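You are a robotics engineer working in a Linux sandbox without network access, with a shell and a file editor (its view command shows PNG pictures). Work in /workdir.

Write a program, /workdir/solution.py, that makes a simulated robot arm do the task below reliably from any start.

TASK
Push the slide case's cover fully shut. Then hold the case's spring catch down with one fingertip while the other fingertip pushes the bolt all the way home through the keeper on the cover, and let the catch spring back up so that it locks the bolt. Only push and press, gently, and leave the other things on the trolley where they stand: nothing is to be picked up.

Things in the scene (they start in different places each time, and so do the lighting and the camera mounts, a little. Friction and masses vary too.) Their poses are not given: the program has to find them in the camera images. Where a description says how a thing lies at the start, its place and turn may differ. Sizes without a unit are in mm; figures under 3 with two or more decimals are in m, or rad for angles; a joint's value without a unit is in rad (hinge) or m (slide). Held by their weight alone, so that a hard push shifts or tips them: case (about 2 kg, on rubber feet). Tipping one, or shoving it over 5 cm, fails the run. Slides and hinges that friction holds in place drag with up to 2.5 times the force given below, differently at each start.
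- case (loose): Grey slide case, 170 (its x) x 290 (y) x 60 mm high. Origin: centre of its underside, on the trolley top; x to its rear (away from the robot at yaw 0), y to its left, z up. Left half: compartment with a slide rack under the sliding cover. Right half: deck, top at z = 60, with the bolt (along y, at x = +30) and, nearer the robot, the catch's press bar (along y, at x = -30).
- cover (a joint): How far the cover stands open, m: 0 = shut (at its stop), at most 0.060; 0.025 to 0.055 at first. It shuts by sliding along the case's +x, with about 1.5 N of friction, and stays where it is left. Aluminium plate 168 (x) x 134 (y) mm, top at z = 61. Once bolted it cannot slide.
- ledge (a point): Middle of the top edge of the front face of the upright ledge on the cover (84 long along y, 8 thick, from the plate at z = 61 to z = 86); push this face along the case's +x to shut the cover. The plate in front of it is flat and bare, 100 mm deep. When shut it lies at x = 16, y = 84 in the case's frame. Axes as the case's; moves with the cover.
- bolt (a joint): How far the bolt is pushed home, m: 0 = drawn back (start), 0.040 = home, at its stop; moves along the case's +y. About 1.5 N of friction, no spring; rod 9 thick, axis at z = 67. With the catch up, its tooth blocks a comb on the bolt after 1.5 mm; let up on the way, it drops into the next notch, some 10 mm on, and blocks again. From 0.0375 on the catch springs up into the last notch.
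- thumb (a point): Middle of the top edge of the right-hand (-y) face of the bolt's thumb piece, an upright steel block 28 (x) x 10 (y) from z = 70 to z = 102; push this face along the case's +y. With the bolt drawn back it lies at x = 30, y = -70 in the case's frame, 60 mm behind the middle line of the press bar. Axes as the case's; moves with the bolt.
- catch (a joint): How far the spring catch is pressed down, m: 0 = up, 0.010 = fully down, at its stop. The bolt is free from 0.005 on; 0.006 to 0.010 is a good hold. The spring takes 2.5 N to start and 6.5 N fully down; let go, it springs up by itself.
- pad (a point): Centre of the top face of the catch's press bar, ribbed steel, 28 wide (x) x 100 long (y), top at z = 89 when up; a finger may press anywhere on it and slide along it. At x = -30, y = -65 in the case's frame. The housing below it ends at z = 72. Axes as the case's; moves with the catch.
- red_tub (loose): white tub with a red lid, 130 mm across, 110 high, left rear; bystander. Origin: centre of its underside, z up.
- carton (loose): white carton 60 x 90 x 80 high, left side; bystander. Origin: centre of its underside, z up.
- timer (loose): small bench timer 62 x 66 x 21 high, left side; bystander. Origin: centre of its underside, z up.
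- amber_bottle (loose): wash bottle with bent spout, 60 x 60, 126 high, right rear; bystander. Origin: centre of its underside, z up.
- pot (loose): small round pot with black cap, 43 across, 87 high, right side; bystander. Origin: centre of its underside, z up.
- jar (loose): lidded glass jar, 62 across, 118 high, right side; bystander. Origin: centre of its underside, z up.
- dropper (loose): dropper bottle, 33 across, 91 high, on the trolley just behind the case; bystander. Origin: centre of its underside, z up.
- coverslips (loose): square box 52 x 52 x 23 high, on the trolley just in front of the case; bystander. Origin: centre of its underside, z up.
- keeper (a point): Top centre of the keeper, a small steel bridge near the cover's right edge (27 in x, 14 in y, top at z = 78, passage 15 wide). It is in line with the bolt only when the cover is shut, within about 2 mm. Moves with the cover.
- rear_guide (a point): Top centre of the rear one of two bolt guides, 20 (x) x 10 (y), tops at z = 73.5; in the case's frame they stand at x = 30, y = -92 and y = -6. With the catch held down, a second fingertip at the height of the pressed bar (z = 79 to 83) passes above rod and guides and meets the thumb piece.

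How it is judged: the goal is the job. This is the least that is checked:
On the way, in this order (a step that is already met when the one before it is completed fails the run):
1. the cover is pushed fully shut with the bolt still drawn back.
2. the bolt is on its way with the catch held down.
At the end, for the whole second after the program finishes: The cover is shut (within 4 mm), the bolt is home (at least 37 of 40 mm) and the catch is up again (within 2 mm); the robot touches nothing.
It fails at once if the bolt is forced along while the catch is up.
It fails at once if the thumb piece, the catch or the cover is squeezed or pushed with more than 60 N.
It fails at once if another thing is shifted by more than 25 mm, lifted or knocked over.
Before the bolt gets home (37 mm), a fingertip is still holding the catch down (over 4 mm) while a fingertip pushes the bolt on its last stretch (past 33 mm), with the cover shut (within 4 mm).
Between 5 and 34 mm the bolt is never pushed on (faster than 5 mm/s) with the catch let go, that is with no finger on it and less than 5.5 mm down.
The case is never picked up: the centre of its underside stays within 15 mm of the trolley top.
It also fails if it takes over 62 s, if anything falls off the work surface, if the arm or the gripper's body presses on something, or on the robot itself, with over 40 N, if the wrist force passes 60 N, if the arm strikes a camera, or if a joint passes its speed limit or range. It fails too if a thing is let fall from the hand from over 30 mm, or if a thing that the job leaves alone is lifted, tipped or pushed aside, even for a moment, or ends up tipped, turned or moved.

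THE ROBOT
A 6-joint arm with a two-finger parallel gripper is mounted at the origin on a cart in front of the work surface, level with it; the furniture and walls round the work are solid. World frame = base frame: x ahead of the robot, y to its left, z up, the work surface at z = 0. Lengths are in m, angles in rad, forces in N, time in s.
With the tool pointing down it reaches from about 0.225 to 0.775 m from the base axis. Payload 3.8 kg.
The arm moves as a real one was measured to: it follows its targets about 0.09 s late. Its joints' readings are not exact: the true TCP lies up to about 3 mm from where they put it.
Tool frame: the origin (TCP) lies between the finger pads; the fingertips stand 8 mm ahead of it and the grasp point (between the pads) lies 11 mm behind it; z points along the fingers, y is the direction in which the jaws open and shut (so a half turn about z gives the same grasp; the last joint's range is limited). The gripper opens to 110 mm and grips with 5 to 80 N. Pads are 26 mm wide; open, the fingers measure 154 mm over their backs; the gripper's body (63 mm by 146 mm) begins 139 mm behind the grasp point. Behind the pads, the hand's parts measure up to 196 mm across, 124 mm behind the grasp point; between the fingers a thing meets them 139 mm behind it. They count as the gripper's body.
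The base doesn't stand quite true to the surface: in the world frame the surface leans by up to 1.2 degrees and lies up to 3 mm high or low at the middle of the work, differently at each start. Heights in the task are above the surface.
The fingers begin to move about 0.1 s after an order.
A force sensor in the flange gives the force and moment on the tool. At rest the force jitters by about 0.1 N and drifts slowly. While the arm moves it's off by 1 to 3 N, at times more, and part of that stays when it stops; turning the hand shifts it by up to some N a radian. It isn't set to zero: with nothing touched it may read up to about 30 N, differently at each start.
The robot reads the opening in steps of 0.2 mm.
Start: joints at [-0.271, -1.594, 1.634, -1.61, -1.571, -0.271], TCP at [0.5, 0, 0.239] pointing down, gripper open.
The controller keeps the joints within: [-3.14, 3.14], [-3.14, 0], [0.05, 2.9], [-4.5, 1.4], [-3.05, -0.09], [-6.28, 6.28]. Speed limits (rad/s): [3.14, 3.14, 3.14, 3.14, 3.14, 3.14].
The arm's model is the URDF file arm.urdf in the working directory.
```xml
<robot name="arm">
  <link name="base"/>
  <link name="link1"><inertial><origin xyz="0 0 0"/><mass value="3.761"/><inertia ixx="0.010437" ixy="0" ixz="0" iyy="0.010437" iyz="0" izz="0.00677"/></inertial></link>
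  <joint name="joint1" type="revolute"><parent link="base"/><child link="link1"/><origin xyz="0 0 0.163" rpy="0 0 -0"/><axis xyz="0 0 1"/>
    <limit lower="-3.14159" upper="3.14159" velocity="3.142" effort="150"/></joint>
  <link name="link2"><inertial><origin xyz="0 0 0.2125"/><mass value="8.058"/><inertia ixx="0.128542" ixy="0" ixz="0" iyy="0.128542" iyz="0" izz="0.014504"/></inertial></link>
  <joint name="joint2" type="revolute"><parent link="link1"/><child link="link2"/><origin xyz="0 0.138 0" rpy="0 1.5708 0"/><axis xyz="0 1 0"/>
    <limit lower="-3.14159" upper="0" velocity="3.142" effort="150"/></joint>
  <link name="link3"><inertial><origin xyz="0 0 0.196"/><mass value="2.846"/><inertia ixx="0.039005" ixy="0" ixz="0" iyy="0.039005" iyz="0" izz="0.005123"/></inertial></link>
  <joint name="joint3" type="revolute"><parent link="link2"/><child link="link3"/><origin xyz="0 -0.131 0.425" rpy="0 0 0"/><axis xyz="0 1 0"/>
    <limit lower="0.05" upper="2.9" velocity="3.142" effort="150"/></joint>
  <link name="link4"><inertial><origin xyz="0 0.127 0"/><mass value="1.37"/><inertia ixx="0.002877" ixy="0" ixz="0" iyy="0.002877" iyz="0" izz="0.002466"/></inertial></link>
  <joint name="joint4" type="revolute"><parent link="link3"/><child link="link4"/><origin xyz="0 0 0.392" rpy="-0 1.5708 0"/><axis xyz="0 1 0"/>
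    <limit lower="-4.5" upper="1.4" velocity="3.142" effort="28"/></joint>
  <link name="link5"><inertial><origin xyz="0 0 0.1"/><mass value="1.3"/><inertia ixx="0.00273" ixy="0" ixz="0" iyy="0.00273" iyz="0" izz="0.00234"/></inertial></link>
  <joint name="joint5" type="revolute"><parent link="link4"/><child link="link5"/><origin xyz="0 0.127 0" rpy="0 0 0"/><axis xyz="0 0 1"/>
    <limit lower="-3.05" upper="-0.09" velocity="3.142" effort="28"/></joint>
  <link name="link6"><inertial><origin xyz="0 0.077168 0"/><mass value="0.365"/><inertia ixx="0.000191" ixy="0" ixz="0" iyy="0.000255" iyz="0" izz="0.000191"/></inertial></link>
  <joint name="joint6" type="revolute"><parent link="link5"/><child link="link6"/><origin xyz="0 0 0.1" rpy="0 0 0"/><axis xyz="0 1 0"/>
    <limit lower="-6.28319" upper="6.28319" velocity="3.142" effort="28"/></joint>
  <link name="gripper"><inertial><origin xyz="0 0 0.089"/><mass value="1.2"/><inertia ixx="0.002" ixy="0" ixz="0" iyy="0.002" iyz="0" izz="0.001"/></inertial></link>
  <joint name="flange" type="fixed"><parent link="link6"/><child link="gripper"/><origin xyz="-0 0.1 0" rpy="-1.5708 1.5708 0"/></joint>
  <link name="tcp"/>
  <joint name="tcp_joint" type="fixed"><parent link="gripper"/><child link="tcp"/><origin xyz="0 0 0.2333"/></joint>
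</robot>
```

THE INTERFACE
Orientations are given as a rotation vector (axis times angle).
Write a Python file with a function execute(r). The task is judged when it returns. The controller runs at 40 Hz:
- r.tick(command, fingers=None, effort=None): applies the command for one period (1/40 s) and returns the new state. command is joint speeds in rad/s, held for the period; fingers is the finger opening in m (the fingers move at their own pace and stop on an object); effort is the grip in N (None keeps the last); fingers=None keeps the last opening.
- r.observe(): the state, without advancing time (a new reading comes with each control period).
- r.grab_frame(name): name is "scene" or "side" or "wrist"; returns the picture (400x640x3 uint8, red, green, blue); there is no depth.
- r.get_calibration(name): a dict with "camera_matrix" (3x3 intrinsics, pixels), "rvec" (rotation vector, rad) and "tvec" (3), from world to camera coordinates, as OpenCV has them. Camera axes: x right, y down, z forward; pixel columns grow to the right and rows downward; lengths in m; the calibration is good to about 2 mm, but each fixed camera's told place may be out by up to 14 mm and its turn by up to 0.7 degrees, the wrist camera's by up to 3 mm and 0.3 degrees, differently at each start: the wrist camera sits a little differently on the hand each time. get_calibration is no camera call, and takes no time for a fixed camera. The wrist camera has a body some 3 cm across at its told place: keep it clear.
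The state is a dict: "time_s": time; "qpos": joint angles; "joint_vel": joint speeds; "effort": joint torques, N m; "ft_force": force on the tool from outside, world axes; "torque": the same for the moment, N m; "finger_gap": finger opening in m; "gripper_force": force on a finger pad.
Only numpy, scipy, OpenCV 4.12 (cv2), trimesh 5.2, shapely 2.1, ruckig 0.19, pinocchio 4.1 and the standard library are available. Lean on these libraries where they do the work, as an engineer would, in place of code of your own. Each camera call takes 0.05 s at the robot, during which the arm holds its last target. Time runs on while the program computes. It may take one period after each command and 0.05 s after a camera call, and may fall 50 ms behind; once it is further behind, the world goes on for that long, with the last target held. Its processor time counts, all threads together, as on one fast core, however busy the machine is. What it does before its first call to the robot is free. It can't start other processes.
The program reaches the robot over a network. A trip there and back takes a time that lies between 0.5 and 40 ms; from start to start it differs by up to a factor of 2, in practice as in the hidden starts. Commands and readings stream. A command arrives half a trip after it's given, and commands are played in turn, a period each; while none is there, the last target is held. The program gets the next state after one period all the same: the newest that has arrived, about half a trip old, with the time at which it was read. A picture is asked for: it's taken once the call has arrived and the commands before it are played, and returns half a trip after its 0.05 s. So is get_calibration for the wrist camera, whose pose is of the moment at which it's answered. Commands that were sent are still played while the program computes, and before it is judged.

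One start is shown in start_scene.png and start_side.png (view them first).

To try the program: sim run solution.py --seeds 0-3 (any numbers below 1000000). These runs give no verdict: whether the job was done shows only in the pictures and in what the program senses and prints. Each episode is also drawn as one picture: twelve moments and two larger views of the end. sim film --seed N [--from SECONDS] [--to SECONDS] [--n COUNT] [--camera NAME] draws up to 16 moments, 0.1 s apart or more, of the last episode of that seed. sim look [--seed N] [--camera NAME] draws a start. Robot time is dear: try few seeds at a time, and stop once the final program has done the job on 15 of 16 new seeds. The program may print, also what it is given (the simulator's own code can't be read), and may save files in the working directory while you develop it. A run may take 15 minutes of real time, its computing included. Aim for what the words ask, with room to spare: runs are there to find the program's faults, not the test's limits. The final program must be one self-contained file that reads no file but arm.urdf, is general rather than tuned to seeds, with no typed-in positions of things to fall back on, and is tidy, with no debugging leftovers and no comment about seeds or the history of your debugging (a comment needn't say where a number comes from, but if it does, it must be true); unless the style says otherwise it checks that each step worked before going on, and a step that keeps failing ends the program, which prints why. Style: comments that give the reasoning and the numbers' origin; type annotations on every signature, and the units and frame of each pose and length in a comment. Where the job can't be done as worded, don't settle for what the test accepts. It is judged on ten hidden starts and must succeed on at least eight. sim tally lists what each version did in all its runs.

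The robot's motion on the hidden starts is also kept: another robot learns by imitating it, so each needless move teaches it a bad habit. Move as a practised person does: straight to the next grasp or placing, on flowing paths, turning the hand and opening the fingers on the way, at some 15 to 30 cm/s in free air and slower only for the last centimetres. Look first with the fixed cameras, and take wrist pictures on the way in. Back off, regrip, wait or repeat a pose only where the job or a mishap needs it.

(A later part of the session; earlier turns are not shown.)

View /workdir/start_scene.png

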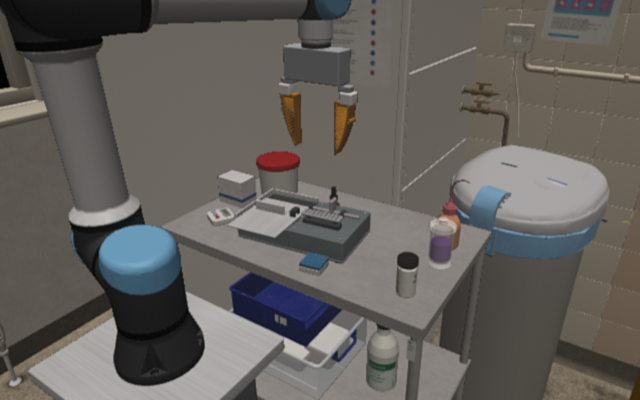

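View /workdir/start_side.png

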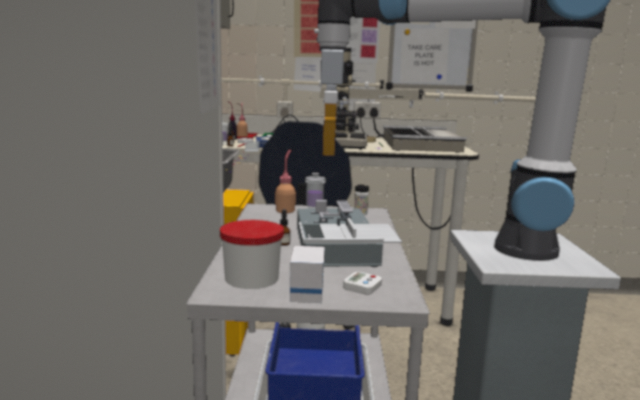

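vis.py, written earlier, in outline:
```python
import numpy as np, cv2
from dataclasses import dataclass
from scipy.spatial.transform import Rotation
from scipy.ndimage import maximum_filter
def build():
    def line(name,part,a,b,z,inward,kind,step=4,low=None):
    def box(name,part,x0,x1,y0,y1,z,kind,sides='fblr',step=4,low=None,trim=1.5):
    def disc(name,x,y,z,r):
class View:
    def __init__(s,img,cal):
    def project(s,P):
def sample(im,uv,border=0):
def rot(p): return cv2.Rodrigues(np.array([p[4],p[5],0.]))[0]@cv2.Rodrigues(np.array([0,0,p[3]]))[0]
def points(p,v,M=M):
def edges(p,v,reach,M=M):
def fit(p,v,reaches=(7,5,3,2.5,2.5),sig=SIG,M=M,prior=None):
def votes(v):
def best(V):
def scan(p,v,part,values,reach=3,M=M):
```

View /workdir/pics/film_10_0.png

```bash
cd /workdir; cat > t2.py <<'E'
from vis import *;import pickle,sys
np.set_printoptions(precision=1,suppress=True,linewidth=160,floatmode='fixed')
ims=[]
for f in ('493','549'):
    L,I,P=pickle.load(open(f'data/run_{f}.pkl','rb'));f0=L[0][1]['ft_force'];print(f)
    for k,(ph,s,c,m) in enumerate(L):
        p=P[0] if ph in('go','push','creep','h1') else P[2];R=rot(p)
        if k%(2 if ph in('creep','press','h1','h2','ease') else 8 if ph in('go','go2') else 4)==0: print(ph,round(s['time_s'],2),R.T@(c-p[:3])*1e3,R.T@(m-p[:3])*1e3,R.T@(s['ft_force']-f0),round(s['finger_gap']*1e3,1),round(s['gripper_force'],1))
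    ims.append(np.vstack([i[0] for i in I[2:]]))
cv2.imwrite('pics/a.png',np.hstack(ims)[...,::-1])
E
python t2.py
```

View /workdir/pics/a.png

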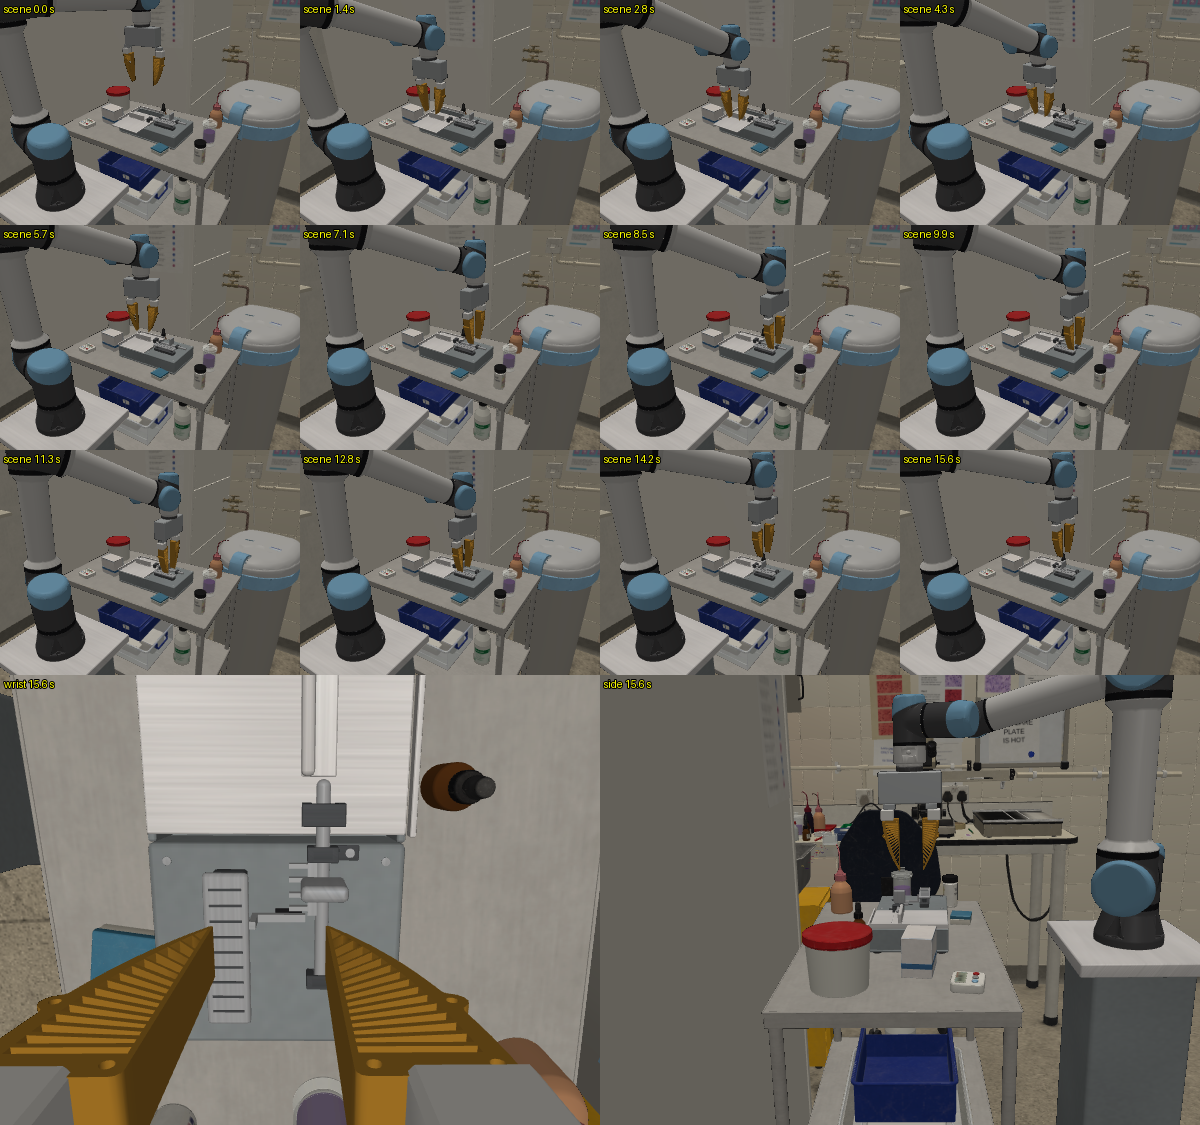

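```text
493
go 0.33 [  4.8  59.5 237.2] [  4.8  59.5 237.3] [0.0 0.0 0.0] 110.6 0.0
go 0.53 [  1.5  60.7 231.3] [  3.7  59.9 235.1] [ 0.1  0.2 -0.0] 74.9 0.0
go 0.73 [-11.3  65.4 207.7] [ -5.1  63.1 218.9] [-0.3 -0.7  0.6] 55.4 0.0
go 0.93 [-31.1  72.7 171.4] [-22.8  69.7 186.4] [-0.1 -0.7 -1.2] 55.0 0.0
go 1.13 [-49.9  79.6 137.0] [-43.0  77.1 149.6] [ 0.5  0.9 -0.6] 55.0 0.0
go 1.33 [-60.2  83.4 118.0] [-57.2  82.3 123.6] [-1.4  0.3 -0.6] 55.0 0.0
go 1.53 [-61.8  84.0 115.0] [-61.8  84.0 115.3] [-0.3  0.2 -0.0] 55.0 0.0
go 1.73 [-61.8  84.0 100.8] [-61.6  83.9 109.2] [0.7 0.5 1.1] 55.0 0.0
go 1.93 [-61.8  84.0  80.9] [-61.9  84.0  86.6] [ 1.1  0.2 -0.3] 55.0 0.0
go 2.13 [-61.8  84.0  80.0] [-61.9  84.0  80.0] [-0.1  0.1 -0.3] 55.0 0.0
push 2.28 [-61.8  84.0  80.0] [-61.8  84.0  80.0] [-0.4 -0.0 -0.3] 55.0 0.0
push 2.38 [-60.9  84.0  80.0] [-61.7  84.0  80.0] [-0.5  0.0 -0.7] 55.0 0.0
push 2.48 [-57.4  84.0  80.0] [-60.2  84.0  80.0] [-0.9 -0.3 -0.4] 55.0 0.0
push 2.58 [-50.6  84.0  80.0] [-55.9  84.0  80.0] [-0.5  0.0  0.2] 55.0 0.0
push 2.68 [-41.3  84.0  80.0] [-48.7  84.0  80.1] [-0.9 -0.2 -0.7] 55.0 0.0
push 2.78 [-30.8  84.0  80.0] [-39.4  84.0  79.9] [-3.5  0.2  0.2] 55.0 2.1
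push 2.88 [-20.6  84.0  80.0] [-29.0  83.9  79.9] [-3.5 -1.7  1.6] 55.0 1.8
push 2.98 [-12.5  84.0  80.0] [-19.3  83.9  79.9] [-3.5 -1.6  1.5] 55.0 1.8
push 3.08 [-7.3 84.0 80.0] [-11.8  83.8  79.9] [-2.4 -0.4  1.3] 55.0 1.7
push 3.18 [-5.2 84.0 80.0] [-7.3 83.8 79.8] [-3.1 -1.7  0.6] 55.0 1.6
creep 3.28 [-4.7 84.0 80.0] [-5.6 83.9 79.8] [-3.5 -1.2  1.4] 55.0 1.6
creep 3.33 [-4.1 84.0 80.0] [-5.3 83.9 79.8] [-3.7 -1.2  1.2] 55.0 1.6
creep 3.38 [-3.5 84.0 80.0] [-4.8 83.9 79.8] [-3.8 -1.4  0.8] 55.0 1.6
creep 3.43 [-2.9 84.0 80.0] [-4.2 83.9 79.9] [-3.9 -1.3  1.1] 55.0 1.6
creep 3.48 [-2.3 84.0 80.0] [-3.6 83.9 79.9] [-4.1 -0.9  1.2] 55.0 1.6
creep 3.53 [-1.7 84.0 80.0] [-3.0 83.8 79.9] [-3.7 -0.7  0.7] 55.0 1.6
creep 3.58 [-1.1 84.0 80.0] [-2.4 83.8 79.9] [-3.9 -1.4  1.0] 55.0 1.6
creep 3.63 [-0.5 84.0 80.0] [-1.8 83.8 79.9] [-4.3 -1.6  0.0] 55.0 1.6
creep 3.68 [ 0.1 84.0 80.0] [-1.2 83.8 79.9] [-3.7 -1.2  0.8] 55.0 1.6
creep 3.73 [ 0.7 84.0 80.0] [-0.6 83.8 79.9] [-3.7 -1.3  0.5] 55.0 1.6
creep 3.78 [ 1.3 84.0 80.0] [-0.0 83.8 79.9] [-3.7 -1.9  0.8] 55.0 1.6
creep 3.83 [ 1.9 84.0 80.0] [ 0.6 83.8 79.9] [-3.6 -1.7  0.9] 55.0 1.6
creep 3.88 [ 2.5 84.0 80.0] [ 1.2 83.8 79.9] [-3.5 -1.7  0.7] 55.0 1.6
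creep 3.93 [ 3.1 84.0 80.0] [ 1.8 83.8 79.9] [-4.2 -1.3  0.2] 55.0 1.6
creep 3.98 [ 3.7 84.0 80.0] [ 2.4 83.8 79.9] [-4.0 -1.4  1.1] 55.0 1.6
creep 4.03 [ 4.3 84.0 80.0] [ 3.0 83.8 79.9] [-4.2 -1.0  1.2] 55.0 1.6
creep 4.08 [ 4.9 84.0 80.0] [ 3.6 83.8 79.9] [-3.8 -1.4  0.7] 55.0 1.6
creep 4.13 [ 5.5 84.0 80.0] [ 4.2 83.8 79.9] [-3.4 -2.2  1.0] 55.0 1.6
creep 4.18 [ 6.1 84.0 80.0] [ 4.8 83.8 79.9] [-3.6 -1.6  0.5] 55.0 1.6
creep 4.23 [ 6.7 84.0 80.0] [ 5.4 83.8 79.9] [-3.3 -1.6  0.9] 55.0 1.6
creep 4.28 [ 7.3 84.0 80.0] [ 6.0 83.8 79.9] [-3.3 -1.4  0.4] 55.0 1.6
creep 4.33 [ 7.9 84.0 80.0] [ 6.6 83.8 79.9] [-4.6 -1.4  1.0] 55.0 2.4
creep 4.38 [ 8.5 84.0 80.0] [ 6.8 83.8 79.7] [-9.8 -1.3  3.5] 55.0 4.6
h1 4.43 [ 8.5 84.0 80.0] [ 7.3 83.8 79.7] [-8.2 -0.7  2.8] 55.0 3.9
h1 4.48 [ 8.5 84.0 80.0] [ 7.6 83.9 79.7] [-7.9 -0.8  2.6] 55.0 3.8
h1 4.53 [ 8.5 84.0 80.0] [ 7.7 83.9 79.7] [-8.3 -0.9  2.7] 55.0 4.0
h1 4.58 [ 8.5 84.0 80.0] [ 7.7 83.9 79.7] [-8.0 -1.0  3.0] 55.0 4.0
go2 4.83 [ 1.4 85.1 88.9] [ 3.2 85.1 80.6] [ 0.6 -0.3 -1.8] 55.0 0.0
go2 5.03 [ -8.2  85.1 122.3] [ -4.4  85.1 109.1] [ 0.7 -0.6 -0.5] 55.0 0.0
go2 5.23 [-11.6  85.1 134.4] [-10.7  85.1 132.9] [ 0.1 -0.7  1.2] 55.0 0.0
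go2 5.43 [-11.4  81.1 134.1] [-11.5  83.9 134.4] [-0.1  0.3 -0.4] 55.0 0.0
go2 5.63 [-10.1  59.7 132.3] [-10.7  70.3 133.2] [-2.2  1.8  0.2] 55.0 0.0
go2 5.83 [ -7.8  20.4 129.1] [ -8.7  37.4 130.5] [-1.1 -0.7 -0.4] 55.0 0.0
go2 6.03 [ -5.1 -26.1 125.3] [ -6.1  -7.6 126.8] [-3.1 -0.9  0.8] 55.0 0.0
go2 6.23 [ -2.8 -65.4 122.1] [ -3.6 -51.2 123.3] [-6.7 -3.6  0.6] 55.0 0.0
go2 6.43 [ -1.6 -86.8 120.4] [ -2.0 -80.3 120.8] [-6.4 -4.2 -0.5] 55.0 0.0
go2 6.63 [ -1.3 -90.9 120.0] [ -1.4 -90.4 120.0] [-5.9 -3.8  0.3] 55.0 0.0
go2 6.83 [ -1.3 -90.9 120.0] [ -1.3 -90.9 120.0] [-6.1 -3.1  0.2] 55.0 0.0
down 6.99 [ -1.2 -91.0 118.3] [ -1.3 -90.9 119.9] [-5.5 -3.2  0.6] 55.0 0.0
down 7.09 [ -0.7 -91.4 111.5] [ -1.0 -91.2 116.8] [-6.4 -3.1  1.4] 55.0 0.0
down 7.19 [ -0.1 -91.9 104.8] [ -0.5 -91.6 110.0] [-5.4 -3.4  0.9] 55.0 0.0
down 7.29 [ -0.0 -92.0 103.0] [ -0.2 -91.8 104.4] [-5.9 -4.1 -0.8] 55.0 0.0
down 7.39 [ -0.0 -92.0 103.0] [ -0.1 -91.9 103.0] [-5.6 -4.2  0.5] 55.0 0.0
down 7.49 [ -0.0 -92.0 103.0] [ -0.0 -92.0 103.0] [-5.5 -4.3  0.3] 55.0 0.0
press 7.54 [ -0.0 -92.0 102.4] [  0.0 -92.0 103.0] [-5.3 -3.6  0.5] 55.0 0.0
press 7.59 [ -0.0 -92.0 101.8] [  0.0 -92.0 102.7] [-5.3 -4.1  0.2] 55.0 0.0
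press 7.64 [ -0.0 -92.0 101.2] [  0.0 -92.0 102.2] [-5.3 -4.0  0.2] 55.0 0.0
press 7.69 [ -0.0 -92.0 100.6] [  0.0 -92.0 101.6] [-5.2 -3.5  0.3] 55.0 0.0
press 7.74 [ -0.0 -92.0 100.0] [  0.0 -92.0 101.0] [-5.4 -3.5  0.2] 55.0 0.0
press 7.79 [ -0.0 -92.0  99.4] [  0.0 -92.0 100.4] [-5.2 -3.4  0.0] 55.0 0.0
press 7.84 [ -0.0 -92.0  98.8] [  0.0 -92.0  99.8] [-5.1 -3.8  0.5] 55.0 0.0
press 7.89 [ -0.0 -92.0  98.2] [ -0.0 -92.0  99.2] [-5.0 -3.6  0.6] 55.0 0.0
press 7.94 [ -0.0 -92.0  97.6] [ -0.0 -92.0  98.6] [-5.4 -3.6  0.5] 55.0 0.0
press 7.99 [ -0.0 -92.0  97.0] [ -0.0 -92.0  98.0] [-5.8 -4.4  0.3] 55.0 0.0
press 8.04 [ -0.0 -92.0  96.4] [ -0.0 -92.0  97.4] [-5.6 -3.6  0.5] 55.0 0.1
press 8.09 [ -0.0 -92.0  95.8] [  0.0 -92.0  96.8] [-5.6 -3.4  3.0] 55.0 1.1
press 8.14 [ -0.0 -92.0  95.2] [  0.1 -92.1  96.3] [-6.0 -3.7  3.2] 55.0 1.2
press 8.19 [ -0.0 -92.0  94.6] [  0.1 -92.1  95.7] [-5.8 -3.4  3.4] 55.0 1.3
press 8.24 [ -0.0 -92.0  94.0] [  0.1 -92.1  95.1] [-6.2 -3.8  3.8] 55.0 1.4
press 8.29 [ -0.0 -92.0  93.4] [  0.1 -92.1  94.5] [-6.0 -3.8  3.5] 55.0 1.5
press 8.34 [ -0.0 -92.0  92.8] [  0.1 -92.1  94.0] [-6.6 -4.0  4.8] 55.0 1.6
press 8.39 [ -0.0 -92.0  92.2] [  0.1 -92.1  93.4] [-6.6 -4.2  4.5] 55.0 1.7
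press 8.44 [ -0.0 -92.0  91.6] [  0.1 -92.1  92.8] [-7.0 -3.9  4.4] 55.0 1.8
press 8.49 [ -0.0 -92.0  91.0] [  0.1 -92.1  92.2] [-6.2 -3.8  4.6] 55.0 1.9
press 8.54 [ -0.0 -92.0  90.4] [  0.1 -92.1  91.6] [-6.2 -3.6  4.7] 55.0 2.0
press 8.59 [ -0.0 -92.0  89.8] [  0.1 -92.1  91.0] [-6.5 -3.7  4.6] 55.0 2.2
press 8.64 [ -0.0 -92.0  89.2] [  0.1 -92.1  90.4] [-6.8 -4.4  4.9] 55.0 2.3
press 8.69 [ -0.0 -92.0  88.6] [  0.1 -92.1  89.8] [-6.9 -3.8  5.3] 55.0 2.4
press 8.74 [ -0.0 -92.0  88.0] [  0.1 -92.1  89.3] [-6.5 -3.8  5.7] 55.0 2.5
press 8.79 [ -0.0 -92.0  87.4] [  0.1 -92.1  88.7] [-6.3 -3.7  5.6] 55.0 2.6
press 8.84 [ -0.0 -92.0  86.8] [  0.1 -92.2  88.1] [-6.9 -3.6  5.8] 55.0 2.7
press 8.89 [ -0.0 -92.0  86.2] [  0.1 -92.1  87.5] [-7.1 -3.8  6.2] 55.0 2.8
press 8.94 [ -0.0 -92.0  85.6] [  0.1 -92.2  86.9] [-7.2 -4.0  6.2] 55.0 2.9
press 8.99 [ -0.0 -92.0  85.0] [  0.1 -92.2  86.3] [-7.3 -4.1  7.2] 55.0 3.0
press 9.04 [ -0.0 -92.0  84.4] [  0.1 -92.2  85.8] [-7.7 -4.0  9.3] 55.0 4.3
h2 9.09 [ -0.0 -92.0  84.1] [  0.2 -92.3  85.3] [-8.6 -3.9 12.3] 55.0 5.8
h2 9.14 [ -0.0 -92.0  84.1] [  0.3 -92.3  85.0] [-8.5 -3.2 14.3] 55.0 6.8
h2 9.19 [ -0.0 -92.0  84.1] [  0.3 -92.3  84.9] [-8.9 -3.6 14.7] 55.0 7.0
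h2 9.24 [ -0.0 -92.0  84.1] [  0.3 -92.3  84.9] [-9.0 -3.2 14.6] 55.0 7.0
ease 9.29 [  0.0 -92.0  84.1] [  0.3 -92.3  85.0] [-8.6 -3.3 14.4] 55.0 7.0
ease 9.34 [  0.0 -92.0  84.4] [  0.3 -92.3  85.0] [-8.6 -3.2 14.4] 55.0 7.0
ease 9.39 [  0.0 -92.0  85.1] [  0.3 -92.3  85.1] [-9.0 -3.1 13.3] 55.0 6.4
ease 9.44 [  0.0 -92.0  86.1] [  0.2 -92.3  85.5] [-8.7 -3.3 11.0] 55.0 5.0
ease 9.49 [  0.0 -92.0  86.8] [  0.2 -92.2  86.1] [-7.8 -3.8  6.5] 55.0 3.2
ease 9.54 [  0.0 -92.0  87.1] [  0.1 -92.1  86.7] [-7.1 -4.0  5.6] 55.0 2.9
ease 9.59 [  0.0 -92.0  87.1] [  0.2 -92.1  87.2] [-7.1 -4.0  6.3] 55.0 2.8
ease 9.64 [  0.0 -92.0  87.1] [  0.2 -92.1  87.4] [-7.0 -4.3  5.9] 55.0 2.8
ease 9.69 [  0.0 -92.0  87.1] [  0.2 -92.1  87.5] [-7.1 -4.0  5.8] 55.0 2.8
ease 9.74 [  0.0 -92.0  87.1] [  0.2 -92.1  87.5] [-7.7 -4.2  5.8] 55.0 2.8
slide 9.84 [  0.0 -91.5  87.1] [  0.2 -92.1  87.5] [-7.1 -4.6  5.9] 55.0 2.8
slide 9.94 [  0.0 -89.5  87.1] [  0.2 -91.4  87.5] [-6.6 -7.0  5.7] 55.0 2.8
slide 10.04 [  0.0 -87.5  87.1] [  0.3 -89.7  87.6] [-6.4 -7.1  5.6] 55.0 2.8
slide 10.14 [  0.0 -85.5  87.1] [  0.4 -87.7  87.6] [-5.4 -6.6  5.6] 55.0 2.8
slide 10.24 [  0.0 -83.5  87.1] [  0.4 -85.7  87.7] [-5.9 -7.0  6.1] 55.0 2.8
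slide 10.34 [  0.0 -81.5  87.1] [  0.4 -83.7  87.7] [-5.5 -7.7  5.6] 55.0 2.8
slide 10.44 [  0.0 -79.5  87.1] [  0.4 -81.7  87.6] [-5.7 -6.6  5.9] 55.0 2.8
slide 10.54 [  0.0 -77.5  87.1] [  0.4 -79.7  87.7] [-5.1 -7.3  6.0] 55.0 2.8
slide 10.64 [  0.0 -75.5  87.1] [  0.4 -78.0  87.7] [ -5.2 -11.3   5.1] 55.0 4.3
slide 10.74 [  0.0 -73.5  87.1] [  0.4 -76.1  87.7] [ -4.9 -10.8   5.5] 55.0 4.3
slide 10.84 [  0.0 -71.5  87.1] [  0.4 -74.1  87.7] [ -5.1 -10.6   4.9] 55.0 4.3
slide 10.94 [  0.0 -69.5  87.1] [  0.4 -72.1  87.7] [ -4.8 -10.6   4.5] 55.0 4.3
slide 11.04 [  0.0 -67.5  87.1] [  0.4 -70.1  87.7] [ -4.6 -10.6   4.7] 55.0 4.3
slide 11.14 [  0.0 -65.5  87.1] [  0.4 -68.1  87.7] [ -5.8 -10.7   4.9] 55.0 4.3
slide 11.24 [  0.0 -63.5  87.1] [  0.4 -66.1  87.7] [ -5.0 -10.3   4.2] 55.0 4.3
slide 11.34 [  0.0 -61.5  87.1] [  0.4 -64.1  87.7] [ -5.3 -10.2   4.2] 55.0 4.3
slide 11.44 [  0.0 -59.5  87.1] [  0.4 -62.1  87.7] [ -4.9 -10.9   4.0] 55.0 4.3
slide 11.54 [  0.0 -57.5  87.1] [  0.4 -60.1  87.7] [ -4.6 -10.6   4.3] 55.0 4.3
slide 11.64 [  0.0 -55.5  87.1] [  0.4 -58.1  87.7] [ -5.0 -10.7   5.9] 55.0 4.3
slide 11.74 [  0.0 -53.5  87.1] [  0.5 -56.1  87.7] [ -4.1 -11.2   5.0] 55.0 4.3
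slide 11.84 [  0.0 -51.5  87.1] [  0.5 -54.1  87.7] [ -4.7 -11.0   4.9] 55.0 4.3
slide 11.94 [  0.0 -49.5  87.1] [  0.5 -52.1  87.7] [ -3.7 -10.2   4.8] 55.0 4.3
slide 12.04 [  0.0 -47.5  87.1] [  0.5 -50.1  87.7] [ -4.6 -10.7   4.7] 55.0 4.3
slide 12.14 [  0.0 -45.5  87.1] [  0.5 -48.1  87.7] [ -4.1 -10.6   4.7] 55.0 4.3
slide 12.24 [  0.0 -43.5  87.1] [  0.5 -46.1  87.7] [ -4.5 -10.0   4.9] 55.0 4.3
slide 12.34 [  0.0 -41.5  87.1] [  0.5 -44.1  87.7] [-4.7 -9.8  5.3] 55.0 4.3
slide 12.44 [  0.0 -39.5  87.1] [  0.5 -42.1  87.7] [-5.1 -9.7  5.3] 55.0 4.3
slide 12.54 [  0.0 -37.5  87.1] [  0.5 -40.1  87.7] [ -4.2 -10.0   5.2] 55.0 4.3
h3 12.64 [  0.0 -37.0  87.1] [  0.5 -38.7  87.8] [ -4.7 -12.5   4.8] 55.0 5.7
h3 12.74 [  0.0 -37.0  87.1] [  0.5 -38.4  87.8] [ -4.4 -13.4   4.7] 55.0 5.8
up 12.89 [  0.0 -37.5  87.1] [  0.4 -38.4  87.8] [ -4.6 -12.9   4.7] 55.0 5.7
up 12.99 [  0.0 -38.9  87.1] [  0.4 -38.9  87.7] [-4.7 -7.3  6.0] 55.0 3.4
up 13.09 [  0.0 -39.0  87.4] [  0.4 -39.2  87.6] [-4.9 -4.3  5.7] 55.0 2.8
up 13.19 [  0.1 -38.9  89.9] [  0.3 -39.1  88.2] [-4.7 -4.2  5.2] 55.0 2.6
up 13.29 [  0.2 -38.8  96.3] [  0.3 -39.1  91.6] [-4.8 -5.1  2.7] 55.0 2.0
up 13.39 [  0.3 -38.7 106.4] [  0.3 -38.9  98.5] [-5.2 -4.0 -0.7] 55.0 0.0
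up 13.49 [  0.5 -38.5 118.8] [  0.3 -38.6 108.9] [-6.9 -3.6 -0.7] 55.0 0.0
up 13.59 [  0.7 -38.3 131.8] [  0.6 -38.4 121.5] [-5.2 -4.2 -1.0] 55.0 0.0
up 13.69 [  0.9 -38.1 143.2] [  0.8 -38.3 134.2] [-5.3 -3.2  0.4] 55.0 0.0
up 13.79 [  1.0 -38.0 151.6] [  1.1 -38.1 145.0] [-6.4 -5.1  1.3] 55.0 0.0
up 13.89 [  1.1 -37.9 156.0] [  1.2 -38.0 152.5] [-5.8 -3.6  0.3] 55.0 0.0
up 13.99 [  1.1 -37.9 157.1] [  1.2 -38.0 156.2] [-6.3 -3.7  1.3] 55.0 0.0
up 14.09 [  1.1 -37.9 157.1] [  1.2 -37.9 157.1] [-6.0 -3.7 -0.1] 55.0 0.0
up 14.19 [  1.1 -37.9 157.1] [  1.1 -37.9 157.1] [-5.8 -3.9  0.0] 55.0 0.0
549
go 0.31 [-48.4  15.6 239.5] [-48.4  15.6 239.6] [0.0 0.0 0.0] 110.6 0.0
go 0.51 [-48.3  19.0 233.5] [-48.3  16.8 237.4] [0.3 0.3 1.8] 74.9 0.0
go 0.71 [-48.0  32.1 209.5] [-48.0  25.7 220.9] [ 0.1 -0.3 -0.8] 55.4 0.0
go 0.91 [-47.4  52.5 172.4] [-47.5  44.0 187.8] [ 1.1  1.3 -0.5] 55.0 0.0
go 1.11 [-46.9  71.7 137.4] [-47.1  64.6 150.3] [ 0.2  1.5 -0.9] 55.0 0.0
go 1.31 [-46.6  82.3 118.1] [-46.8  79.2 123.8] [1.1 1.6 1.2] 55.0 0.0
go 1.51 [-46.6  84.0 115.0] [-46.7  83.9 115.3] [1.3 0.7 0.5] 55.0 0.0
go 1.71 [-46.6  84.0 100.8] [-46.4  83.9 109.2] [0.8 0.3 0.8] 55.0 0.0
go 1.91 [-46.6  84.0  80.9] [-46.7  84.0  86.6] [2.2 0.4 0.4] 55.0 0.0
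go 2.11 [-46.6  84.0  80.0] [-46.7  84.0  80.0] [ 1.5  1.0 -0.0] 55.0 0.0
push 2.26 [-46.6  84.0  80.0] [-46.6  84.0  80.0] [1.3 0.8 0.5] 55.0 0.0
push 2.36 [-45.9  84.0  80.0] [-46.5  84.0  80.0] [1.2 0.5 0.4] 55.0 0.0
push 2.46 [-43.3  84.0  80.0] [-45.4  84.0  80.0] [ 0.8  0.9 -0.0] 55.0 0.0
push 2.56 [-38.4  84.0  80.0] [-42.3  84.0  80.0] [ 1.1  1.4 -0.4] 55.0 0.0
push 2.66 [-31.6  84.0  80.0] [-36.9  84.0  80.0] [0.9 0.5 0.9] 55.0 0.0
push 2.76 [-23.8  84.0  80.0] [-30.0  84.0  80.0] [0.4 0.5 1.2] 55.0 0.0
push 2.86 [-16.4  84.0  80.0] [-22.7  84.0  79.9] [-1.7  0.7  0.5] 55.0 1.7
push 2.96 [-10.5  84.0  80.0] [-15.6  83.9  79.9] [-3.3  0.5  1.1] 55.0 1.7
push 3.06 [-6.7 84.0 80.0] [-10.1  83.9  79.9] [-1.9 -0.4  0.5] 55.0 1.6
push 3.16 [-5.2 84.0 80.0] [-6.8 83.9 79.9] [-1.4 -0.5  0.6] 55.0 1.6
creep 3.26 [-4.7 84.0 80.0] [-5.5 83.9 79.9] [-1.4 -0.3  0.9] 55.0 1.6
creep 3.31 [-4.1 84.0 80.0] [-5.2 83.9 79.9] [-2.1  0.1  0.6] 55.0 1.6
creep 3.36 [-3.5 84.0 80.0] [-4.8 83.9 79.9] [-2.7  0.3  0.5] 55.0 1.6
creep 3.41 [-2.9 84.0 80.0] [-4.2 83.9 79.9] [-2.0 -0.5  1.0] 55.0 1.6
creep 3.46 [-2.3 84.0 80.0] [-3.6 83.9 79.9] [-2.4 -0.4  1.0] 55.0 1.6
creep 3.51 [-1.7 84.0 80.0] [-3.0 83.9 79.9] [-2.3  0.2  0.4] 55.0 1.6
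creep 3.56 [-1.1 84.0 80.0] [-2.4 83.9 79.9] [-1.8 -0.3  0.1] 55.0 1.6
creep 3.61 [-0.5 84.0 80.0] [-1.8 83.9 79.9] [-1.6 -0.0 -0.0] 55.0 1.6
creep 3.66 [ 0.1 84.0 80.0] [-1.2 83.8 79.9] [-2.1 -0.4 -0.3] 55.0 1.6
creep 3.71 [ 0.7 84.0 80.0] [-0.6 83.8 79.9] [-1.7 -0.2 -0.4] 55.0 1.6
creep 3.76 [ 1.3 84.0 80.0] [-0.0 83.8 79.9] [-1.7 -0.3 -0.6] 55.0 1.6
creep 3.81 [ 1.9 84.0 80.0] [ 0.6 83.8 79.9] [-2.1  0.1 -0.4] 55.0 1.6
creep 3.86 [ 2.5 84.0 80.0] [ 1.2 83.8 79.9] [-1.9  0.1 -0.3] 55.0 1.6
creep 3.91 [ 3.1 84.0 80.0] [ 1.8 83.8 79.9] [-2.5  0.1  0.3] 55.0 1.6
creep 3.96 [ 3.7 84.0 80.0] [ 2.3 83.8 79.9] [-2.2  0.0 -0.1] 55.0 1.6
creep 4.01 [ 4.3 84.0 80.0] [ 2.9 83.8 79.9] [-2.2  0.3 -0.3] 55.0 1.6
creep 4.06 [ 4.9 84.0 80.0] [ 3.5 83.8 79.9] [-1.7 -0.1  0.0] 55.0 1.6
creep 4.11 [ 5.5 84.0 80.0] [ 4.1 83.8 79.9] [-1.4 -0.1 -0.3] 55.0 1.6
creep 4.16 [ 6.1 84.0 80.0] [ 4.7 83.8 79.8] [-2.0 -0.3  0.1] 55.0 1.6
creep 4.21 [ 6.7 84.0 80.0] [ 5.3 83.8 79.8] [-2.0 -0.8 -0.3] 55.0 1.6
creep 4.26 [ 7.3 84.0 80.0] [ 5.9 83.8 79.8] [-4.2 -1.0  0.4] 55.0 2.6
creep 4.31 [ 7.9 84.0 80.0] [ 6.3 83.8 79.8] [-5.3 -0.2  1.8] 55.0 3.2
creep 4.36 [ 8.5 84.0 80.0] [ 6.9 83.9 79.8] [-5.1  0.4  1.7] 55.0 3.1
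creep 4.41 [ 9.1 84.0 80.0] [ 7.5 83.9 79.8] [-5.7  0.5  2.0] 55.0 3.1
creep 4.46 [ 9.7 84.0 80.0] [ 8.1 83.9 79.8] [-5.7  0.1  1.7] 55.0 3.1
creep 4.51 [10.3 84.0 80.0] [ 8.6 83.9 79.8] [-5.3  0.1  1.4] 55.0 3.1
creep 4.56 [10.9 84.0 80.0] [ 9.3 83.9 79.8] [-5.1  0.2  1.5] 55.0 3.1
h1 4.61 [10.9 84.0 80.0] [ 9.8 83.9 79.8] [-4.8  0.2  1.5] 55.0 3.0
h1 4.66 [10.9 84.0 80.0] [10.1 83.9 79.8] [-5.1 -0.1  1.3] 55.0 3.0
h1 4.71 [10.9 84.0 80.0] [10.2 83.9 79.8] [-5.5 -0.2  1.7] 55.0 3.1
h1 4.76 [10.9 84.0 80.0] [10.2 83.9 79.8] [-5.2  0.0  1.6] 55.0 3.1
go2 5.02 [ 3.5 88.2 89.6] [ 5.3 88.4 81.5] [ 1.5  0.1 -0.3] 55.0 0.0
go2 5.22 [ -6.0  87.9 122.0] [ -2.3  88.0 109.2] [ 1.9  1.4 -0.3] 55.0 0.0
go2 5.42 [ -9.4  87.7 133.7] [ -8.6  87.6 132.3] [1.1 0.1 0.5] 55.0 0.0
go2 5.62 [ -9.1  83.6 133.4] [ -9.3  86.5 133.7] [ 1.0  1.9 -0.1] 55.0 0.0
go2 5.82 [ -7.8  62.3 131.9] [ -8.4  72.9 132.7] [ 1.0  2.5 -0.9] 55.0 0.0
go2 6.02 [ -5.3  23.0 129.0] [ -6.2  40.0 130.3] [ 2.7  3.8 -0.0] 55.0 0.0
go2 6.22 [ -2.3 -23.6 125.6] [ -3.4  -5.0 127.0] [3.2 4.9 2.4] 55.0 0.0
go2 6.42 [  0.1 -62.9 122.7] [ -0.7 -48.6 123.8] [3.2 4.6 1.0] 55.0 0.0
go2 6.62 [  1.5 -84.3 121.2] [  1.0 -77.8 121.6] [ 2.2  5.0 -0.8] 55.0 0.0
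go2 6.82 [  1.8 -88.4 120.9] [  1.7 -87.9 120.8] [ 2.4  5.2 -0.8] 55.0 0.0
go2 7.02 [  1.8 -88.4 120.9] [  1.7 -88.4 120.9] [2.6 5.4 0.3] 55.0 0.0
down 7.17 [  1.6 -88.7 119.0] [  1.8 -88.4 120.7] [2.3 5.8 0.3] 55.0 0.0
down 7.27 [  0.9 -90.2 111.9] [  1.5 -89.1 117.6] [1.7 4.6 0.8] 55.0 0.0
down 7.37 [  0.2 -91.6 104.9] [  0.8 -90.6 110.4] [1.1 4.9 1.1] 55.0 0.0
down 7.47 [ -0.0 -92.0 103.0] [  0.1 -91.6 104.5] [1.9 4.6 0.2] 55.0 0.0
down 7.57 [ -0.0 -92.0 103.0] [ -0.1 -91.9 103.0] [1.5 5.5 0.2] 55.0 0.0
down 7.67 [ -0.0 -92.0 103.0] [ -0.0 -92.0 103.0] [1.8 5.1 0.4] 55.0 0.0
press 7.72 [ -0.0 -92.0 102.4] [ -0.0 -92.0 103.0] [2.0 5.3 1.0] 55.0 0.0
press 7.77 [ -0.0 -92.0 101.8] [  0.0 -92.0 102.7] [1.9 5.1 1.1] 55.0 0.0
press 7.82 [ -0.0 -92.0 101.2] [  0.0 -92.0 102.2] [1.7 5.3 1.4] 55.0 0.0
press 7.87 [ -0.0 -92.0 100.6] [  0.0 -92.0 101.6] [1.8 5.2 0.5] 55.0 0.0
press 7.92 [ -0.0 -92.0 100.0] [  0.0 -92.0 101.0] [1.4 5.0 0.6] 55.0 0.0
press 7.97 [ -0.0 -92.0  99.4] [  0.0 -92.0 100.4] [2.5 4.6 0.7] 55.0 0.0
press 8.02 [ -0.0 -92.0  98.8] [  0.0 -92.0  99.8] [2.2 5.0 1.1] 55.0 0.0
press 8.07 [ -0.0 -92.0  98.2] [  0.0 -92.0  99.2] [2.0 5.7 0.6] 55.0 0.0
press 8.12 [ -0.0 -92.0  97.6] [  0.0 -92.0  98.6] [2.0 5.1 1.0] 55.0 0.0
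press 8.17 [ -0.0 -92.0  97.0] [  0.0 -92.0  98.0] [2.3 5.0 2.1] 55.0 0.8
press 8.22 [ -0.0 -92.0  96.4] [  0.1 -92.1  97.5] [2.2 5.7 2.3] 55.0 1.1
press 8.27 [ -0.0 -92.0  95.8] [  0.1 -92.1  96.9] [1.4 5.6 2.7] 55.0 1.2
press 8.32 [ -0.0 -92.0  95.2] [  0.1 -92.1  96.3] [1.1 5.3 3.2] 55.0 1.3
press 8.37 [ -0.0 -92.0  94.6] [  0.1 -92.1  95.8] [1.0 5.4 4.0] 55.0 1.5
press 8.42 [ -0.0 -92.0  94.0] [  0.1 -92.1  95.2] [1.5 5.5 4.0] 55.0 1.6
press 8.47 [ -0.0 -92.0  93.4] [  0.1 -92.1  94.6] [1.4 5.5 3.6] 55.0 1.7
press 8.52 [ -0.0 -92.0  92.8] [  0.1 -92.1  94.0] [0.9 5.9 4.3] 55.0 1.8
press 8.57 [ -0.0 -92.0  92.2] [  0.1 -92.1  93.4] [1.0 5.8 4.1] 55.0 1.9
press 8.62 [ -0.0 -92.0  91.6] [  0.1 -92.1  92.9] [1.2 6.0 4.2] 55.0 2.0
press 8.67 [ -0.0 -92.0  91.0] [  0.1 -92.1  92.3] [0.8 6.1 4.6] 55.0 2.1
press 8.72 [ -0.0 -92.0  90.4] [  0.1 -92.1  91.7] [0.9 5.8 4.6] 55.0 2.2
press 8.77 [ -0.0 -92.0  89.8] [  0.1 -92.1  91.1] [1.4 5.6 5.1] 55.0 2.3
press 8.82 [ -0.0 -92.0  89.2] [  0.1 -92.1  90.5] [0.8 5.6 5.5] 55.0 2.4
press 8.87 [ -0.0 -92.0  88.6] [  0.1 -92.1  89.9] [0.5 5.9 5.9] 55.0 2.5
press 8.92 [ -0.0 -92.0  88.0] [  0.1 -92.2  89.4] [0.3 6.4 5.7] 55.0 2.7
press 8.97 [ -0.0 -92.0  87.4] [  0.1 -92.2  88.8] [0.6 5.8 5.9] 55.0 2.8
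press 9.02 [ -0.0 -92.0  86.8] [  0.1 -92.2  88.2] [0.7 5.7 5.7] 55.0 2.9
press 9.07 [ -0.0 -92.0  86.2] [  0.1 -92.2  87.6] [0.8 6.0 6.2] 55.0 3.0
press 9.12 [ -0.0 -92.0  85.6] [  0.1 -92.2  87.0] [0.5 5.6 7.4] 55.0 3.5
press 9.17 [ -0.0 -92.0  85.0] [  0.1 -92.3  86.5] [-0.1  5.8 10.4] 55.0 5.0
h2 9.22 [ -0.0 -92.0  85.0] [  0.2 -92.3  86.2] [ 0.1  6.4 13.2] 55.0 6.2
h2 9.27 [ -0.0 -92.0  85.0] [  0.2 -92.4  86.0] [-0.0  6.9 13.9] 55.0 6.7
h2 9.32 [ -0.0 -92.0  85.0] [  0.2 -92.4  86.0] [-0.5  7.2 13.9] 55.0 6.7
h2 9.37 [ -0.0 -92.0  85.0] [  0.2 -92.4  86.0] [-0.3  6.9 14.1] 55.0 6.7
ease 9.42 [  0.0 -92.0  85.1] [  0.2 -92.4  86.0] [-0.4  7.1 13.9] 55.0 6.6
ease 9.47 [  0.0 -92.0  85.6] [  0.2 -92.4  86.1] [-0.2  7.0 13.4] 55.0 6.4
ease 9.52 [  0.0 -92.0  86.5] [  0.2 -92.3  86.3] [-0.2  7.0 11.7] 55.0 5.6
ease 9.57 [  0.0 -92.0  87.4] [  0.1 -92.2  86.9] [0.5 6.4 8.6] 55.0 3.9
ease 9.62 [  0.0 -92.0  87.9] [  0.1 -92.2  87.5] [0.6 6.4 6.6] 55.0 3.0
ease 9.67 [  0.0 -92.0  88.0] [  0.1 -92.2  88.0] [1.0 5.9 6.3] 55.0 2.9
ease 9.72 [  0.0 -92.0  88.0] [  0.1 -92.2  88.3] [1.1 5.9 6.3] 55.0 2.8
ease 9.77 [  0.0 -92.0  88.0] [  0.1 -92.2  88.4] [1.1 5.9 6.4] 55.0 2.8
ease 9.82 [  0.0 -92.0  88.0] [  0.1 -92.2  88.5] [1.0 6.0 6.1] 55.0 2.8
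ease 9.87 [  0.0 -92.0  88.0] [  0.1 -92.2  88.5] [0.9 5.8 6.0] 55.0 2.8
slide 10.02 [  0.0 -90.0  88.0] [  0.1 -91.7  88.5] [1.2 3.8 5.7] 55.0 2.8
slide 10.12 [  0.0 -88.0  88.0] [  0.2 -90.3  88.6] [1.9 1.8 6.0] 55.0 2.8
slide 10.22 [  0.0 -86.0  88.0] [  0.2 -88.3  88.7] [2.5 1.2 5.8] 55.0 2.8
slide 10.32 [  0.0 -84.0  88.0] [  0.2 -86.3  88.7] [2.4 1.2 5.7] 55.0 2.8
slide 10.42 [  0.0 -82.0  88.0] [  0.2 -84.3  88.7] [2.2 2.0 5.5] 55.0 2.8
slide 10.52 [  0.0 -80.0  88.0] [  0.2 -82.3  88.7] [2.4 1.4 5.8] 55.0 2.8
slide 10.62 [  0.0 -78.0  88.0] [  0.2 -80.3  88.7] [3.0 1.7 5.2] 55.0 2.8
slide 10.72 [  0.0 -76.0  88.0] [  0.2 -78.5  88.7] [ 2.1 -0.5  4.9] 55.0 3.8
slide 10.82 [  0.0 -74.0  88.0] [  0.2 -76.6  88.7] [2.6 0.2 4.9] 55.0 3.8
slide 10.92 [  0.0 -72.0  88.0] [  0.2 -74.6  88.7] [ 3.1 -0.1  5.0] 55.0 3.9
slide 11.02 [  0.0 -70.0  88.0] [  0.2 -72.6  88.7] [ 2.7 -0.2  5.1] 55.0 3.8
slide 11.12 [  0.0 -68.0  88.0] [  0.3 -70.6  88.7] [ 2.8 -0.3  4.9] 55.0 3.8
slide 11.22 [  0.0 -66.0  88.0] [  0.3 -68.6  88.7] [ 2.7 -0.2  5.5] 55.0 3.9
slide 11.32 [  0.0 -64.0  88.0] [  0.3 -66.6  88.7] [2.9 0.3 5.3] 55.0 3.8
slide 11.42 [  0.0 -62.0  88.0] [  0.3 -64.6  88.7] [ 3.0 -0.4  4.8] 55.0 3.8
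slide 11.52 [  0.0 -60.0  88.0] [  0.3 -62.6  88.7] [ 2.8 -1.0  5.2] 55.0 3.9
slide 11.62 [  0.0 -58.0  88.0] [  0.3 -60.6  88.7] [ 2.1 -0.1  4.7] 55.0 3.8
slide 11.72 [  0.0 -56.0  88.0] [  0.3 -58.6  88.8] [ 2.3 -1.0  5.1] 55.0 3.8
slide 11.82 [  0.0 -54.0  88.0] [  0.3 -56.6  88.7] [ 2.6 -0.3  5.0] 55.0 3.9
slide 11.92 [  0.0 -52.0  88.0] [  0.3 -54.6  88.8] [ 2.6 -0.2  5.2] 55.0 3.8
slide 12.02 [  0.0 -50.0  88.0] [  0.3 -52.6  88.7] [ 3.2 -1.2  5.0] 55.0 3.8
slide 12.12 [  0.0 -48.0  88.0] [  0.3 -50.6  88.8] [ 3.0 -0.3  5.0] 55.0 3.8
slide 12.22 [  0.0 -46.0  88.0] [  0.3 -48.6  88.8] [ 3.3 -0.3  5.6] 55.0 3.8
slide 12.32 [  0.0 -44.0  88.0] [  0.3 -46.6  88.8] [ 2.6 -0.5  5.3] 55.0 3.8
slide 12.42 [  0.0 -42.0  88.0] [  0.3 -44.6  88.7] [ 2.3 -0.6  6.1] 55.0 3.8
slide 12.52 [  0.0 -40.0  88.0] [  0.3 -42.6  88.8] [2.4 0.3 6.7] 55.0 3.8
slide 12.62 [  0.0 -38.0  88.0] [  0.3 -40.6  88.7] [ 3.1 -0.0  6.1] 55.0 3.8
h3 12.72 [  0.0 -37.0  88.0] [  0.3 -39.0  88.8] [ 2.0 -2.5  5.0] 55.0 5.2
h3 12.82 [  0.0 -37.0  88.0] [  0.2 -38.4  88.8] [ 2.5 -2.9  4.6] 55.0 5.3
up 12.97 [  0.0 -37.2  88.0] [  0.2 -38.4  88.8] [ 2.4 -2.8  4.6] 55.0 5.3
up 13.07 [  0.0 -38.8  88.0] [  0.2 -38.7  88.7] [1.8 1.5 6.1] 55.0 3.6
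up 13.17 [  0.0 -39.0  88.1] [  0.2 -39.2  88.5] [1.7 5.4 6.2] 55.0 2.8
up 13.27 [  0.0 -39.0  89.9] [  0.2 -39.2  88.8] [2.4 5.6 5.4] 55.0 2.7
up 13.37 [  0.0 -38.9  95.2] [  0.2 -39.1  91.3] [2.9 4.9 4.4] 55.0 2.2
up 13.47 [  0.1 -38.8 104.5] [  0.1 -39.0  97.4] [2.4 3.8 1.9] 55.0 1.0
up 13.57 [  0.1 -38.7 116.5] [ -0.0 -38.8 106.9] [ 1.7  4.4 -0.0] 55.0 0.0
up 13.67 [  0.1 -38.6 129.5] [  0.1 -38.7 119.1] [ 3.4  4.7 -0.4] 55.0 0.0
up 13.77 [  0.2 -38.5 141.5] [  0.2 -38.7 132.0] [ 3.0  4.4 -0.4] 55.0 0.0
up 13.87 [  0.2 -38.5 150.8] [  0.2 -38.6 143.5] [ 2.6  4.9 -0.2] 55.0 0.0
up 13.97 [  0.2 -38.4 156.1] [  0.3 -38.5 152.0] [1.9 5.8 0.4] 55.0 0.0
up 14.07 [  0.2 -38.4 157.9] [  0.3 -38.5 156.6] [1.7 4.8 0.9] 55.0 0.0
up 14.17 [  0.2 -38.4 158.0] [  0.3 -38.5 157.9] [2.3 4.9 0.6] 55.0 0.0
up 14.27 [  0.2 -38.4 158.0] [  0.2 -38.4 158.0] [ 2.1  5.0 -0.1] 55.0 0.0
```

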